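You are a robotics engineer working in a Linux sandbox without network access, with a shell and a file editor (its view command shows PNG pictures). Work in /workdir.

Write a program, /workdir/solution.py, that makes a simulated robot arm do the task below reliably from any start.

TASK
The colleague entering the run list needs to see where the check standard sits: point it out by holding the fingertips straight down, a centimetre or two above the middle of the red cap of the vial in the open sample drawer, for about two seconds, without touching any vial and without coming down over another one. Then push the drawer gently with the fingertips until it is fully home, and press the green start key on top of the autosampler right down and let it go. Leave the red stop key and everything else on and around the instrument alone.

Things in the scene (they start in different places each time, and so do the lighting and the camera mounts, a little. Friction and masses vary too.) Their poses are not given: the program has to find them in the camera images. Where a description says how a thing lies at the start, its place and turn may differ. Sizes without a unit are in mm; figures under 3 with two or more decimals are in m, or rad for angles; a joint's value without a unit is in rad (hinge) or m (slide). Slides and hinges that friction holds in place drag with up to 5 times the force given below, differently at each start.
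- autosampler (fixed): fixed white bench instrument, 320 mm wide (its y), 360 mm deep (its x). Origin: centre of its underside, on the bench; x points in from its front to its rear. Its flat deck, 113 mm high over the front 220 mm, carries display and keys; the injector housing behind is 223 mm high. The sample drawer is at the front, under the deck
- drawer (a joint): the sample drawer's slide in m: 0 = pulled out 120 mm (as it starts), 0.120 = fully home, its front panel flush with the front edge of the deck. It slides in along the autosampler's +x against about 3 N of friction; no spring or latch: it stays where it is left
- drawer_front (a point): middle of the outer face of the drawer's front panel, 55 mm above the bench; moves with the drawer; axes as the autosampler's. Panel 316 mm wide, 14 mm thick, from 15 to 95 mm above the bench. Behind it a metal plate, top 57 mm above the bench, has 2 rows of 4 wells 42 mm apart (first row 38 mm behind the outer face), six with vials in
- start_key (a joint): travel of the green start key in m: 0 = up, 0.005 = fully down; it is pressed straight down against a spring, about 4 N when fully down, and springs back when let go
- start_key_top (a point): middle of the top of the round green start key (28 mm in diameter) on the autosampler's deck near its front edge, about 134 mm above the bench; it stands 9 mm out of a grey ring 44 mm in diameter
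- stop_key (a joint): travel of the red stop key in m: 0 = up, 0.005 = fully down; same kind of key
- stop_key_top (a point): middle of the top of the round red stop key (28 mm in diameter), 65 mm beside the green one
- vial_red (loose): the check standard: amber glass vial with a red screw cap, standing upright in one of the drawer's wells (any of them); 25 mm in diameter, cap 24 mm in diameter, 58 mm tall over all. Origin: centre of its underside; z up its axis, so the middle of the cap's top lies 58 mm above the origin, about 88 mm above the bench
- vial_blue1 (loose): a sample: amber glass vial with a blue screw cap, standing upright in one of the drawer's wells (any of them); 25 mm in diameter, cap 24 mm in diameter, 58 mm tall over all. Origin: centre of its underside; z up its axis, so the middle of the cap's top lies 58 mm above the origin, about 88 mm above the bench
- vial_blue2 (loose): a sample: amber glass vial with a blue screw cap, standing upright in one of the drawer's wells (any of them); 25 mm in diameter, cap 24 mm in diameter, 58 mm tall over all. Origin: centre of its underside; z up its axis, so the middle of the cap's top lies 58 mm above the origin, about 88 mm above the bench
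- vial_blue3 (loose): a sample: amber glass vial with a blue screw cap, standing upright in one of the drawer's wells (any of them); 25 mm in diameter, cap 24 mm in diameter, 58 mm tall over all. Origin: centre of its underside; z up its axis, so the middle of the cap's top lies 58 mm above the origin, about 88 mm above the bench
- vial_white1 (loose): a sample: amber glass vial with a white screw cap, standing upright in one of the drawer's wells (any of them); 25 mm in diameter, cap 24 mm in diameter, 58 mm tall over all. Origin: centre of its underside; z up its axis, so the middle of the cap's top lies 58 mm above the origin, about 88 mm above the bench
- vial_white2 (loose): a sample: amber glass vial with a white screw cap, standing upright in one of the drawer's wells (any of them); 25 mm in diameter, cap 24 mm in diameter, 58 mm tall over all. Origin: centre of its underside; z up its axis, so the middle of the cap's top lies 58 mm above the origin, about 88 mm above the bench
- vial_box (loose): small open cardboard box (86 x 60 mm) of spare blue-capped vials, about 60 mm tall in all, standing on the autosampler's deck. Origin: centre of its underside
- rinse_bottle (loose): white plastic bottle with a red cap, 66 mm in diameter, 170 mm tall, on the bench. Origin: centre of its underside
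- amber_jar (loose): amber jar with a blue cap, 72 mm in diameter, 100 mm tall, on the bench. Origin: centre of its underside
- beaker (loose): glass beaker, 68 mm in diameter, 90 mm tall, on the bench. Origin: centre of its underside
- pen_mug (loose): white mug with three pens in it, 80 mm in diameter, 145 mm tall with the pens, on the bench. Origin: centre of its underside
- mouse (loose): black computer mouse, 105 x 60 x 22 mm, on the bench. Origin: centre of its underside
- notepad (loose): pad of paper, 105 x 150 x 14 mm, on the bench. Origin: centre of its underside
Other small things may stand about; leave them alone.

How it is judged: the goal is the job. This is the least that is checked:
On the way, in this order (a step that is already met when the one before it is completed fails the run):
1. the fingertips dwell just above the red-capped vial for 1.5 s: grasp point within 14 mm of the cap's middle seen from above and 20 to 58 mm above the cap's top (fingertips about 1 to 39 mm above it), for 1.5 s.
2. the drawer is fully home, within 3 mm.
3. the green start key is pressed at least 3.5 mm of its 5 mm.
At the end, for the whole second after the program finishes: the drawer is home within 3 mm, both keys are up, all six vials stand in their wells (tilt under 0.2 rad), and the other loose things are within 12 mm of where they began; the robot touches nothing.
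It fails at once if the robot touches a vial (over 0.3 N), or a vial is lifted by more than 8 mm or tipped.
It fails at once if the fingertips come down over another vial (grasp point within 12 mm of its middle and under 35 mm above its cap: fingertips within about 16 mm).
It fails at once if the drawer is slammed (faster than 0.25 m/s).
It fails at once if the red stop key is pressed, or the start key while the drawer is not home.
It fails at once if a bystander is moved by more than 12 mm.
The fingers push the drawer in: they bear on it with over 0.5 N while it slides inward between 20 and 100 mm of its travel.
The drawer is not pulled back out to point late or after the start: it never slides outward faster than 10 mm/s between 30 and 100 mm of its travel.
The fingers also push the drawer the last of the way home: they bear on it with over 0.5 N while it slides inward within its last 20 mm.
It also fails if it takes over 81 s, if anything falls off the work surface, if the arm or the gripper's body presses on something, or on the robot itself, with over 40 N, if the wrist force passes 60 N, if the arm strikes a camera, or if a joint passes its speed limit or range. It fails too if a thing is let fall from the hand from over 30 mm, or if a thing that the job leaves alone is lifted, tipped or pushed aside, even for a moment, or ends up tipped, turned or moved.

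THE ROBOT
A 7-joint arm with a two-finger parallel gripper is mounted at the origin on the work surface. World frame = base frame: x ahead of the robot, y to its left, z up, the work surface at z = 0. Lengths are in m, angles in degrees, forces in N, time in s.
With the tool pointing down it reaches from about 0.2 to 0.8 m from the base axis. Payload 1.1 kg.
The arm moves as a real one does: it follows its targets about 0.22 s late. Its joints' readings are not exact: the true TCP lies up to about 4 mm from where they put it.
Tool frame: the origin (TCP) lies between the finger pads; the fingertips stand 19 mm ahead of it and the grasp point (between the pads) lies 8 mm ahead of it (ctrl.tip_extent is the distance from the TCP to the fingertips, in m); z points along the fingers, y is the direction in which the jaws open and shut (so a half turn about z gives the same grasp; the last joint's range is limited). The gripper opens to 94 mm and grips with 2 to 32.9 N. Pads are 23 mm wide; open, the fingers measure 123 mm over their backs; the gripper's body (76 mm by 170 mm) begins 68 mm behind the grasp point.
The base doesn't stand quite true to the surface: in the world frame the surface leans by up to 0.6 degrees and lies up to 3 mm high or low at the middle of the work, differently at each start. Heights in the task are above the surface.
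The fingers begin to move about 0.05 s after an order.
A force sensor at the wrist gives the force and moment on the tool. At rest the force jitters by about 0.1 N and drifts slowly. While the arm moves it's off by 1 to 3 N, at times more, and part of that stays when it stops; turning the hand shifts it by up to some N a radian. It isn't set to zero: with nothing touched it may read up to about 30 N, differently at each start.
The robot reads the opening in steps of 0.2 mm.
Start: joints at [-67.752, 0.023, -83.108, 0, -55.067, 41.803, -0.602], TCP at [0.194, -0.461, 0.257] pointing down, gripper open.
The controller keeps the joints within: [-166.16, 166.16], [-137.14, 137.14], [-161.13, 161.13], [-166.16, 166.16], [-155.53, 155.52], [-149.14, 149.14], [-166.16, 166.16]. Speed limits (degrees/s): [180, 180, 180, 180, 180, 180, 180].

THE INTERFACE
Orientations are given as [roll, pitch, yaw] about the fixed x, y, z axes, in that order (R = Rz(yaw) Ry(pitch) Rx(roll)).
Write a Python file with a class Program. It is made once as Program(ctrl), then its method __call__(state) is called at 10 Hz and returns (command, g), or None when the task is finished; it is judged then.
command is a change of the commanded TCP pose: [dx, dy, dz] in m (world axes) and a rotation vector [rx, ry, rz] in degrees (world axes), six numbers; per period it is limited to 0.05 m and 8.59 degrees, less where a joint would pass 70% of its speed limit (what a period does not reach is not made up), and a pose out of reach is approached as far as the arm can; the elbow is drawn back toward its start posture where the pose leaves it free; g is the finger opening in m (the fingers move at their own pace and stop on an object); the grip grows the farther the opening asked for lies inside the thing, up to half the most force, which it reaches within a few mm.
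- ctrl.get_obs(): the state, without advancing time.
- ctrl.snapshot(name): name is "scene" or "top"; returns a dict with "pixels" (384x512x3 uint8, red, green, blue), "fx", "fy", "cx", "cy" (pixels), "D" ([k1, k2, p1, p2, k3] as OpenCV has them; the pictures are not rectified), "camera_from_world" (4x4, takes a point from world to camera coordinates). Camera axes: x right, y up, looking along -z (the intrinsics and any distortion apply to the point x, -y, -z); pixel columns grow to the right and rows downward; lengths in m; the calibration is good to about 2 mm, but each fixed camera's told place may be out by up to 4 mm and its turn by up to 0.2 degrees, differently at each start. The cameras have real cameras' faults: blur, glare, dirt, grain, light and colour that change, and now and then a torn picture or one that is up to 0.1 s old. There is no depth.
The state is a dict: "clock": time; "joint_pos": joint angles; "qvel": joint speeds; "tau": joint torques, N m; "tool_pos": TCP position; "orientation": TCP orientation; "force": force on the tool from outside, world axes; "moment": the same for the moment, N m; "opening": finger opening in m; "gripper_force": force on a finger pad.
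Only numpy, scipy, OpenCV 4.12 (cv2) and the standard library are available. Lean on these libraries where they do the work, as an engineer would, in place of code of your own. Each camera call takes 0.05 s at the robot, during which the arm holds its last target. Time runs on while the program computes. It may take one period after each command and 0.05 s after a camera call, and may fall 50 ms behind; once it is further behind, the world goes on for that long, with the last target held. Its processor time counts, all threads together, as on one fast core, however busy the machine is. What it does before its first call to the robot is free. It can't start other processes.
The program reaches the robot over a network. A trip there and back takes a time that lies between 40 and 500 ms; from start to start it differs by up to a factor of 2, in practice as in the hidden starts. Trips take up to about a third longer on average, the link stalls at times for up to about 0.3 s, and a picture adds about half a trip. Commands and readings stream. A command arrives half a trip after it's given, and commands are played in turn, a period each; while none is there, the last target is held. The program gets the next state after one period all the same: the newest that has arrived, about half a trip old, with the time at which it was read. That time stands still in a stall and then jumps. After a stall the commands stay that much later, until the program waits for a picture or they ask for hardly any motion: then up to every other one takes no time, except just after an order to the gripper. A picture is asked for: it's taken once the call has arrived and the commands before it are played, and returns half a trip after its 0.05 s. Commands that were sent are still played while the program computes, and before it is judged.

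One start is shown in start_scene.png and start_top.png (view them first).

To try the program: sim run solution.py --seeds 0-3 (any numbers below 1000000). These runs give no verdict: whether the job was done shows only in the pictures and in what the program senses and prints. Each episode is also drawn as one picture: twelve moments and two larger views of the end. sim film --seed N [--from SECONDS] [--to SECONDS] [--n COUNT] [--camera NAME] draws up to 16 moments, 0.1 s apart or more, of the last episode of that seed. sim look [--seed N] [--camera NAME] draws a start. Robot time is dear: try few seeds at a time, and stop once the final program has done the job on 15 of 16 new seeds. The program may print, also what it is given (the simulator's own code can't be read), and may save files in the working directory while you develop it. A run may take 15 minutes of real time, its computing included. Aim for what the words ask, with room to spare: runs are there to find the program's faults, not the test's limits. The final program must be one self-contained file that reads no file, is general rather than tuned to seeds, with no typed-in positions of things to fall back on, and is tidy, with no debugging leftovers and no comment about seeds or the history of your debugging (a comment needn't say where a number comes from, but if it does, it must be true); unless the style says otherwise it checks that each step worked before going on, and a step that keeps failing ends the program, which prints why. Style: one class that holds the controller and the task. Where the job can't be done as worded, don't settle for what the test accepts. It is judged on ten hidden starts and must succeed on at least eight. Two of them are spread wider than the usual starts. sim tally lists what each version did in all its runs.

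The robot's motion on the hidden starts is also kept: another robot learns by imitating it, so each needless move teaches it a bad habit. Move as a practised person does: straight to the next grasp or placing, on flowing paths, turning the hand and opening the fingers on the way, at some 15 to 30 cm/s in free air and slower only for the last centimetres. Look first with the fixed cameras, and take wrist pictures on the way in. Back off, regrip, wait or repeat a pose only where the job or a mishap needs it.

View /workdir/start_scene.png

View /workdir/start_top.png

```bash
cd /workdir; ls -la; sim --help; sim run --help; sim look --help; nproc
```

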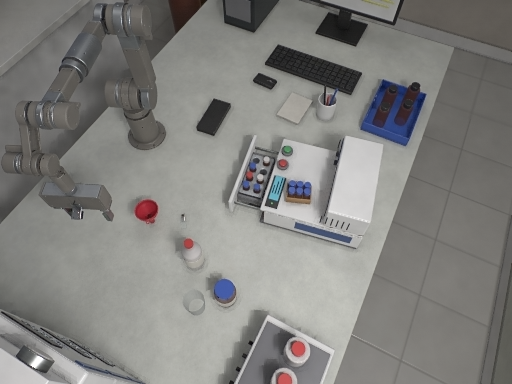

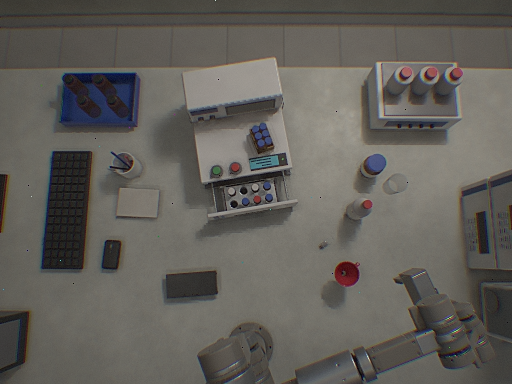

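```text
total 520
drwxr-xr-x  3 agent agent   4096 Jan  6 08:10 .
drwxr-xr-x 23 root  root    4096 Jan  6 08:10 ..
drwxr-xr-x  2 agent agent   4096 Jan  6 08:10 pics
-rw-r--r--  1 agent agent 237606 Jan  1  1970 start_scene.png
-rw-r--r--  1 agent agent 274819 Jan  1  1970 start_top.png
usage: sim [-h] {run,look,film,tally} ...

positional arguments:
  {run,look,film,tally}

options:
  -h, --help            show this help message and exit
usage: sim run [-h] [--seeds SEEDS] [--film] program

positional arguments:
  program

options:
  -h, --help     show this help message and exit
  --seeds SEEDS
  --film
usage: sim look [-h] [--seed SEED] [--camera CAMERA]

options:
  -h, --help       show this help message and exit
  --seed SEED
  --camera CAMERA
4
```

```bash
cd /workdir; sim look --seed 1; sim look --seed 2 --camera top; ls pics
mkdir -p data
cat > grab.py <<'E'
import numpy as np, pickle, time, os
class Program:
    def __init__(s, ctrl):
        s.c=ctrl
        d={'obs':ctrl.get_obs()}
        print(d['obs'], ctrl.tip_extent, [a for a in dir(ctrl) if a[0]!='_'])
        for n in ('top','scene'):
            d[n]=[ctrl.snapshot(n) for i in range(3)]
            print({k:v for k,v in d[n][0].items() if k!='pixels'})
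        print(ctrl.get_obs()['clock'])
        i=len(os.listdir('/workdir/data'))
        pickle.dump(d,open('/workdir/data/%d.pkl'%time.time_ns(),'wb'))
    def __call__(s,st): return None
E
sim run grab.py --seeds 0-1; ls data pics
```

```text
picture: /workdir/pics/look_1.png
picture: /workdir/pics/look_2.png
look_1.png
look_2.png
seed 0: ran (2.98 s)
  peaks (forces smoothed over 0.04 s; joint_speed as a share of its limit): {'wrist_N': 0.02, 'joint_speed': 0.0}
  printed:
    {'clock': 0.0, 'joint_pos': array([-6.77523135e+01,  5.60767044e-02, -8.31663426e+01,  5.39563162e-03,
           -5.50797502e+01,  4.18028697e+01, -6.01281076e-01]), 'qvel': array([-0.13035079, -0.05918594, -0.1085805 , -0.02340404,  0.0809197 ,
            0.23486143,  0.01301734]), 'tau': array([-6.62229468e-02, -1.57150251e+01,  1.58180908e+01, -4.50103762e-01,
            1.36540734e+00, -1.17874763e-02,  2.30126907e-02]), 'tool_pos': array([ 0.19403831, -0.4603606 ,  0.25667267]), 'orientation': array([ 1.79993540e+02, -1.04977210e-01,  1.12849615e+02]), 'force': array([ 2.41783042,  4.65631208, -7.79991203]), 'moment': array([ 0.16609701, -0.15860048, -0.04440179]), 'gripper_force': 0.0, 'opening': 0.094068} 0.019 ['PlanningError', 'get_obs', 'snapshot', 'tip_extent']
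    {'fx': 370.49066666666664, 'fy': 370.3306666666667, 'cx': 255.6653333333333, 'cy': 195.94799999999998, 'D': array([-7.390e-03, -5.318e-02, -5.800e-04,  2.000e-05,  3.621e-02]), 'camera_from_world': array([[-0.00588228, -0.99997503, -0.00391745, -0.03976594],
           [ 0.98498082, -0.00647002,  0.17254253, -0.53425456],
           [-0.17256357, -0.00284367,  0.98499428, -1.25104245],
           [ 0.        ,  0.        ,  0.        ,  1.        ]])}
    {'fx': 392.40000000000003, 'fy': 392.40000000000003, 'cx': 253.036, 'cy': 173.66, 'D': array([-0.,  0.,  0.,  0.,  0.]), 'camera_from_world': array([[ 0.88360895,  0.46822081,  0.00212314, -0.43881197],
           [-0.40278343,  0.7577902 ,  0.51334153,  0.17645822],
           [ 0.23874829, -0.45444833,  0.85818178, -1.69375884],
           [ 0.        ,  0.        ,  0.        ,  1.        ]])}
    1.6083
seed 1: ran (2.99 s)
  peaks (forces smoothed over 0.04 s; joint_speed as a share of its limit): {'wrist_N': 0.01, 'joint_speed': 0.0}
  printed:
    {'clock': 0.0, 'joint_pos': array([-6.77525421e+01,  5.63628452e-02, -8.31666565e+01,  4.80276343e-03,
           -5.50797044e+01,  4.18033247e+01, -6.01669297e-01]), 'qvel': array([-0.11630437, -0.00968795,  0.15934996,  0.1125115 ,  0.05261201,
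            0.0843601 ,  0.04424526]), 'tau': array([ 1.01357822e-01, -1.57443372e+01,  1.58269017e+01, -3.88943481e-01,
            1.37987747e+00,  1.67952220e-03,  2.25101959e-02]), 'tool_pos': array([ 0.19403146, -0.46035946,  0.25666757]), 'orientation': array([ 1.79994117e+02, -1.05992487e-01,  1.12849704e+02]), 'force': array([ 0.69595531, -4.43240875, -2.01113501]), 'moment': array([-0.05360907, -0.01246644, -0.00154133]), 'gripper_force': 0.0, 'opening': 0.094068} 0.019 ['PlanningError', 'get_obs', 'snapshot', 'tip_extent']
    {'fx': 370.49066666666664, 'fy': 370.3306666666667, 'cx': 255.6653333333333, 'cy': 195.94799999999998, 'D': array([-7.390e-03, -5.318e-02, -5.800e-04,  2.000e-05,  3.621e-02]), 'camera_from_world': array([[-0.02029168, -0.99979296, -0.0015128 , -0.02093688],
           [ 0.98504992, -0.02025131,  0.17107468, -0.53151302],
           [-0.1710699 ,  0.00198121,  0.9852569 , -1.27451695],
           [ 0.        ,  0.        ,  0.        ,  1.        ]])}
    {'fx': 392.40000000000003, 'fy': 392.40000000000003, 'cx': 253.036, 'cy': 173.66, 'D': array([-0.,  0.,  0.,  0.,  0.]), 'camera_from_world': array([[ 0.88776397,  0.46028102, -0.00406346, -0.44394692],
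           [-0.38675478,  0.75067939,  0.53563159,  0.16383424],
           [ 0.24959141, -0.47394286,  0.844442  , -1.67797066],
           [ 0.        ,  0.        ,  0.        ,  1.        ]])}
    1.6167
2 run
data:
1799223074715863719.pkl
1799223078189073711.pkl

pics:
look_1.png
look_2.png
```

View /workdir/pics/look_1.png

View /workdir/pics/look_2.png

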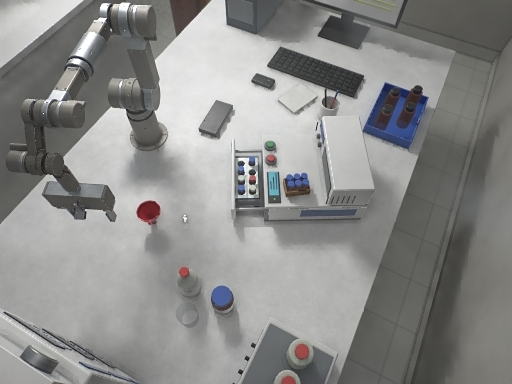

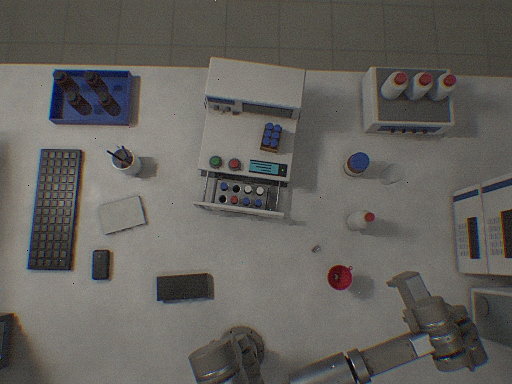

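```bash
cd /workdir; mkdir -p looks; for s in $(seq 0 39); do for c in top scene; do sim look --seed $s --camera $c >/dev/null; mv pics/look_$s.png looks/${c}_$s.png; done; done
cat > z.py <<'E'
import cv2,numpy as np,pickle,glob
rows=[]
for f in sorted(glob.glob('data/*.pkl')):
    d=pickle.load(open(f,'rb'))
    a=d['top'][0]['pixels'][100:240,170:330,::-1]; b=d['scene'][0]['pixels'][110:250,205:365,::-1]
    rows.append(np.hstack([cv2.resize(x,None,fx=5,fy=5,interpolation=cv2.INTER_CUBIC) for x in (a,b)]))
cv2.imwrite('z.png',np.vstack(rows))
for c,sl in (('top',np.s_[40:260,150:350]),('scene',np.s_[80:280,200:400])):
    im=[cv2.imread(f'looks/{c}_{s}.png')[sl] for s in range(40)]
    cv2.imwrite(f'm_{c}.png',np.vstack([np.hstack(im[i*8:i*8+8]) for i in range(5)]))
E
python3 z.py
```

View /workdir/z.png

View /workdir/m_top.png

View /workdir/m_scene.png

```text
mv: cannot stat 'pics/look_0.png': No such file or directory
mv: cannot stat 'pics/look_0.png': No such file or directory
mv: cannot stat 'pics/look_1.png': No such file or directory
mv: cannot stat 'pics/look_2.png': No such file or directory
mv: cannot stat 'pics/look_3.png': No such file or directory
mv: cannot stat 'pics/look_4.png': No such file or directory
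mv: cannot stat 'pics/look_5.png': No such file or directory
mv: cannot stat 'pics/look_6.png': No such file or directory
mv: cannot stat 'pics/look_7.png': No such file or directory
mv: cannot stat 'pics/look_8.png': No such file or directory
mv: cannot stat 'pics/look_9.png': No such file or directory
mv: cannot stat 'pics/look_10.png': No such file or directory
mv: cannot stat 'pics/look_11.png': No such file or directory
mv: cannot stat 'pics/look_12.png': No such file or directory
mv: cannot stat 'pics/look_13.png': No such file or directory
mv: cannot stat 'pics/look_14.png': No such file or directory
mv: cannot stat 'pics/look_15.png': No such file or directory
mv: cannot stat 'pics/look_16.png': No such file or directory
mv: cannot stat 'pics/look_17.png': No such file or directory
mv: cannot stat 'pics/look_18.png': No such file or directory
mv: cannot stat 'pics/look_19.png': No such file or directory
mv: cannot stat 'pics/look_20.png': No such file or directory
mv: cannot stat 'pics/look_21.png': No such file or directory
mv: cannot stat 'pics/look_22.png': No such file or directory
mv: cannot stat 'pics/look_23.png': No such file or directory
mv: cannot stat 'pics/look_24.png': No such file or directory
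mv: cannot stat 'pics/look_25.png': No such file or directory
mv: cannot stat 'pics/look_26.png': No such file or directory
mv: cannot stat 'pics/look_27.png': No such file or directory
mv: cannot stat 'pics/look_28.png': No such file or directory
mv: cannot stat 'pics/look_29.png': No such file or directory
mv: cannot stat 'pics/look_30.png': No such file or directory
mv: cannot stat 'pics/look_31.png': No such file or directory
mv: cannot stat 'pics/look_32.png': No such file or directory
mv: cannot stat 'pics/look_33.png': No such file or directory
mv: cannot stat 'pics/look_34.png': No such file or directory
mv: cannot stat 'pics/look_35.png': No such file or directory
mv: cannot stat 'pics/look_36.png': No such file or directory
mv: cannot stat 'pics/look_37.png': No such file or directory
mv: cannot stat 'pics/look_38.png': No such file or directory
mv: cannot stat 'pics/look_39.png': No such file or directory
[ WARN:0@0.134] global loadsave.cpp:275 findDecoder imread_('looks/top_0.png'): can't open/read file: check file path/integrity
Traceback (most recent call last):
  File "/workdir/z.py", line 9, in <module>
    im=[cv2.imread(f'looks/{c}_{s}.png')[sl] for s in range(40)]
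        ~~~~~~~~~~~~~~~~~~~~~~~~~~~~~~~~^^^^
TypeError: 'NoneType' object is not subscriptable
```

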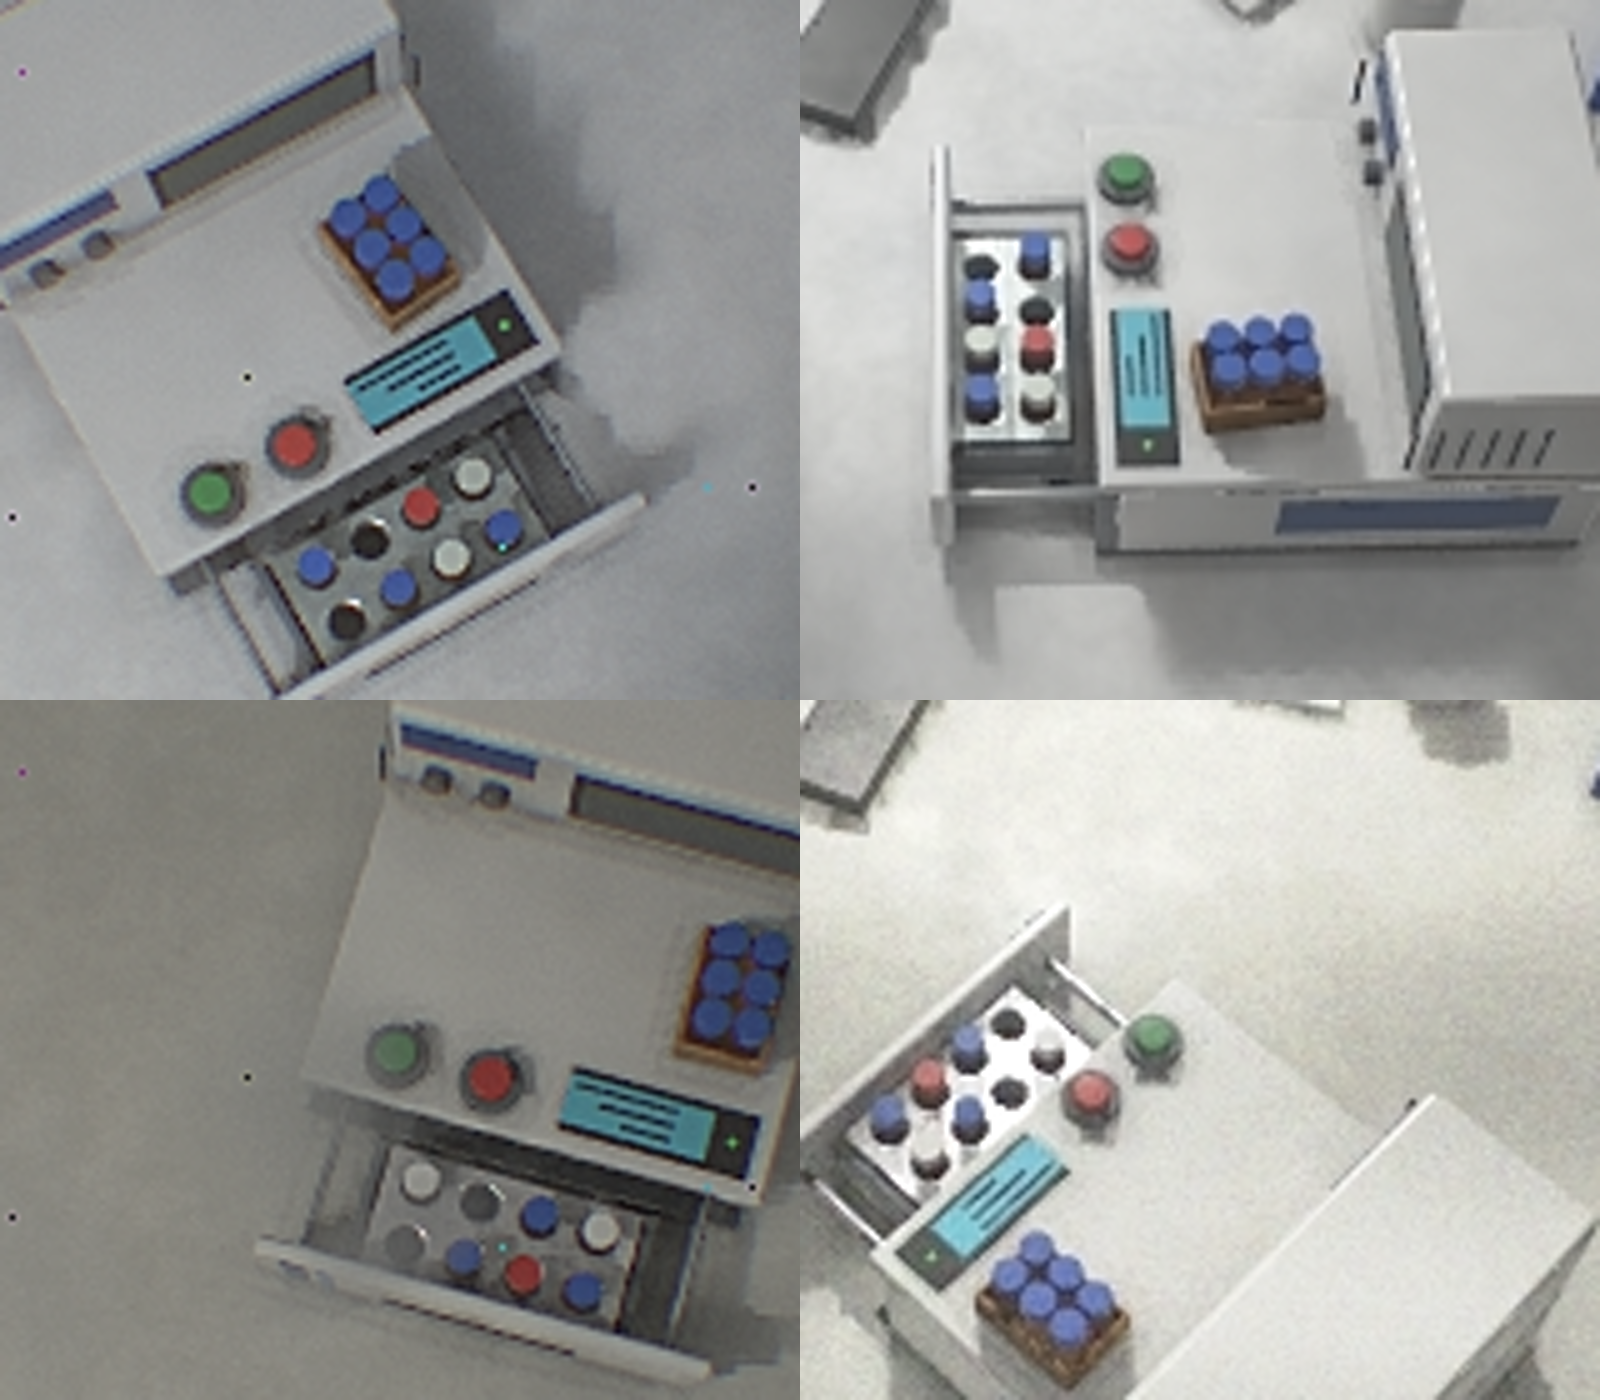

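```text
The path /workdir/m_top.png does not exist. Please provide a valid path.
```

```text
The path /workdir/m_scene.png does not exist. Please provide a valid path.
```

```bash
cd /workdir; ls looks pics; sim look --seed 5 --camera top; ls -la pics
```

```text
looks:
top_1.png
top_10.png
top_11.png
top_12.png
top_13.png
top_14.png
top_15.png
top_16.png
top_17.png
top_18.png
top_19.png
top_2.png
top_20.png
top_21.png
top_22.png
top_23.png
top_24.png
top_25.png
top_26.png
top_27.png
top_28.png
top_29.png
top_3.png
top_30.png
top_31.png
top_32.png
top_33.png
top_34.png
top_35.png
top_36.png
top_37.png
top_38.png
top_39.png
top_4.png
top_5.png
top_6.png
top_7.png
top_8.png
top_9.png

pics:
look_40.png
look_41.png
look_42.png
look_43.png
look_44.png
look_45.png
look_46.png
look_47.png
look_48.png
look_49.png
look_50.png
look_51.png
look_52.png
look_53.png
look_54.png
look_55.png
look_56.png
look_57.png
look_58.png
look_59.png
look_60.png
look_61.png
look_62.png
look_63.png
look_64.png
look_65.png
look_66.png
look_67.png
look_68.png
look_69.png
look_70.png
look_71.png
look_72.png
look_73.png
look_74.png
look_75.png
look_76.png
look_77.png
look_78.png
look_79.png
look_80.png
look_81.png
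look_82.png
picture: /workdir/pics/look_83.png
total 11372
drwxr-xr-x 2 agent agent   4096 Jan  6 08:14 .
drwxr-xr-x 5 agent agent   4096 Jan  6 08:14 ..
-rw-r--r-- 1 agent agent 228260 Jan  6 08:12 look_40.png
-rw-r--r-- 1 agent agent 273364 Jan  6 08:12 look_41.png
-rw-r--r-- 1 agent agent 274431 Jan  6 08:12 look_42.png
-rw-r--r-- 1 agent agent 296844 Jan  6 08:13 look_43.png
-rw-r--r-- 1 agent agent 221447 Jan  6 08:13 look_44.png
-rw-r--r-- 1 agent agent 277212 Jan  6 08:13 look_45.png
-rw-r--r-- 1 agent agent 199674 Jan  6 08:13 look_46.png
-rw-r--r-- 1 agent agent 272110 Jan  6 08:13 look_47.png
-rw-r--r-- 1 agent agent 235013 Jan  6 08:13 look_48.png
-rw-r--r-- 1 agent agent 276536 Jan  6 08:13 look_49.png
-rw-r--r-- 1 agent agent 233309 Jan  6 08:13 look_50.png
-rw-r--r-- 1 agent agent 274717 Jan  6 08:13 look_51.png
-rw-r--r-- 1 agent agent 233600 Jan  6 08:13 look_52.png
-rw-r--r-- 1 agent agent 351579 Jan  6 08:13 look_53.png
-rw-r--r-- 1 agent agent 242411 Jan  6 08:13 look_54.png
-rw-r--r-- 1 agent agent 276779 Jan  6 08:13 look_55.png
-rw-r--r-- 1 agent agent 234067 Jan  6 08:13 look_56.png
-rw-r--r-- 1 agent agent 277111 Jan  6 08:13 look_57.png
-rw-r--r-- 1 agent agent 239188 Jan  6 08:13 look_58.png
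-rw-r--r-- 1 agent agent 276689 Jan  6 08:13 look_59.png
-rw-r--r-- 1 agent agent 237529 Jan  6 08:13 look_60.png
-rw-r--r-- 1 agent agent 275132 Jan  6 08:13 look_61.png
-rw-r--r-- 1 agent agent 215661 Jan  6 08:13 look_62.png
-rw-r--r-- 1 agent agent 285353 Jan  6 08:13 look_63.png
-rw-r--r-- 1 agent agent 238097 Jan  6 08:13 look_64.png
-rw-r--r-- 1 agent agent 380093 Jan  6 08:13 look_65.png
-rw-r--r-- 1 agent agent 232768 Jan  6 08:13 look_66.png
-rw-r--r-- 1 agent agent 267510 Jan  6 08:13 look_67.png
-rw-r--r-- 1 agent agent 249195 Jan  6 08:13 look_68.png
-rw-r--r-- 1 agent agent 271449 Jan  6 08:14 look_69.png
-rw-r--r-- 1 agent agent 233256 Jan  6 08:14 look_70.png
-rw-r--r-- 1 agent agent 273871 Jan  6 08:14 look_71.png
-rw-r--r-- 1 agent agent 311302 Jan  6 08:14 look_72.png
-rw-r--r-- 1 agent agent 287972 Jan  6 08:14 look_73.png
-rw-r--r-- 1 agent agent 233730 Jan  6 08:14 look_74.png
-rw-r--r-- 1 agent agent 280107 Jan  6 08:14 look_75.png
-rw-r--r-- 1 agent agent 233140 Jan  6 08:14 look_76.png
-rw-r--r-- 1 agent agent 295521 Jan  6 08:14 look_77.png
-rw-r--r-- 1 agent agent 238242 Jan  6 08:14 look_78.png
-rw-r--r-- 1 agent agent 277663 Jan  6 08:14 look_79.png
-rw-r--r-- 1 agent agent 227770 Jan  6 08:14 look_80.png
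-rw-r--r-- 1 agent agent 268320 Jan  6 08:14 look_81.png
-rw-r--r-- 1 agent agent 268662 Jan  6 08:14 look_82.png
-rw-r--r-- 1 agent agent 274272 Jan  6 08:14 look_83.png
```

```bash
cd /workdir; for n in $(seq 1 39); do mv looks/top_$n.png pics/look_$n.png; done; for s in $(seq 0 39); do mv pics/look_$((3+2*s)).png looks/top_$s.png; mv pics/look_$((4+2*s)).png looks/scene_$s.png; done; python3 z.py
```

View /workdir/m_top.png

View /workdir/m_scene.png

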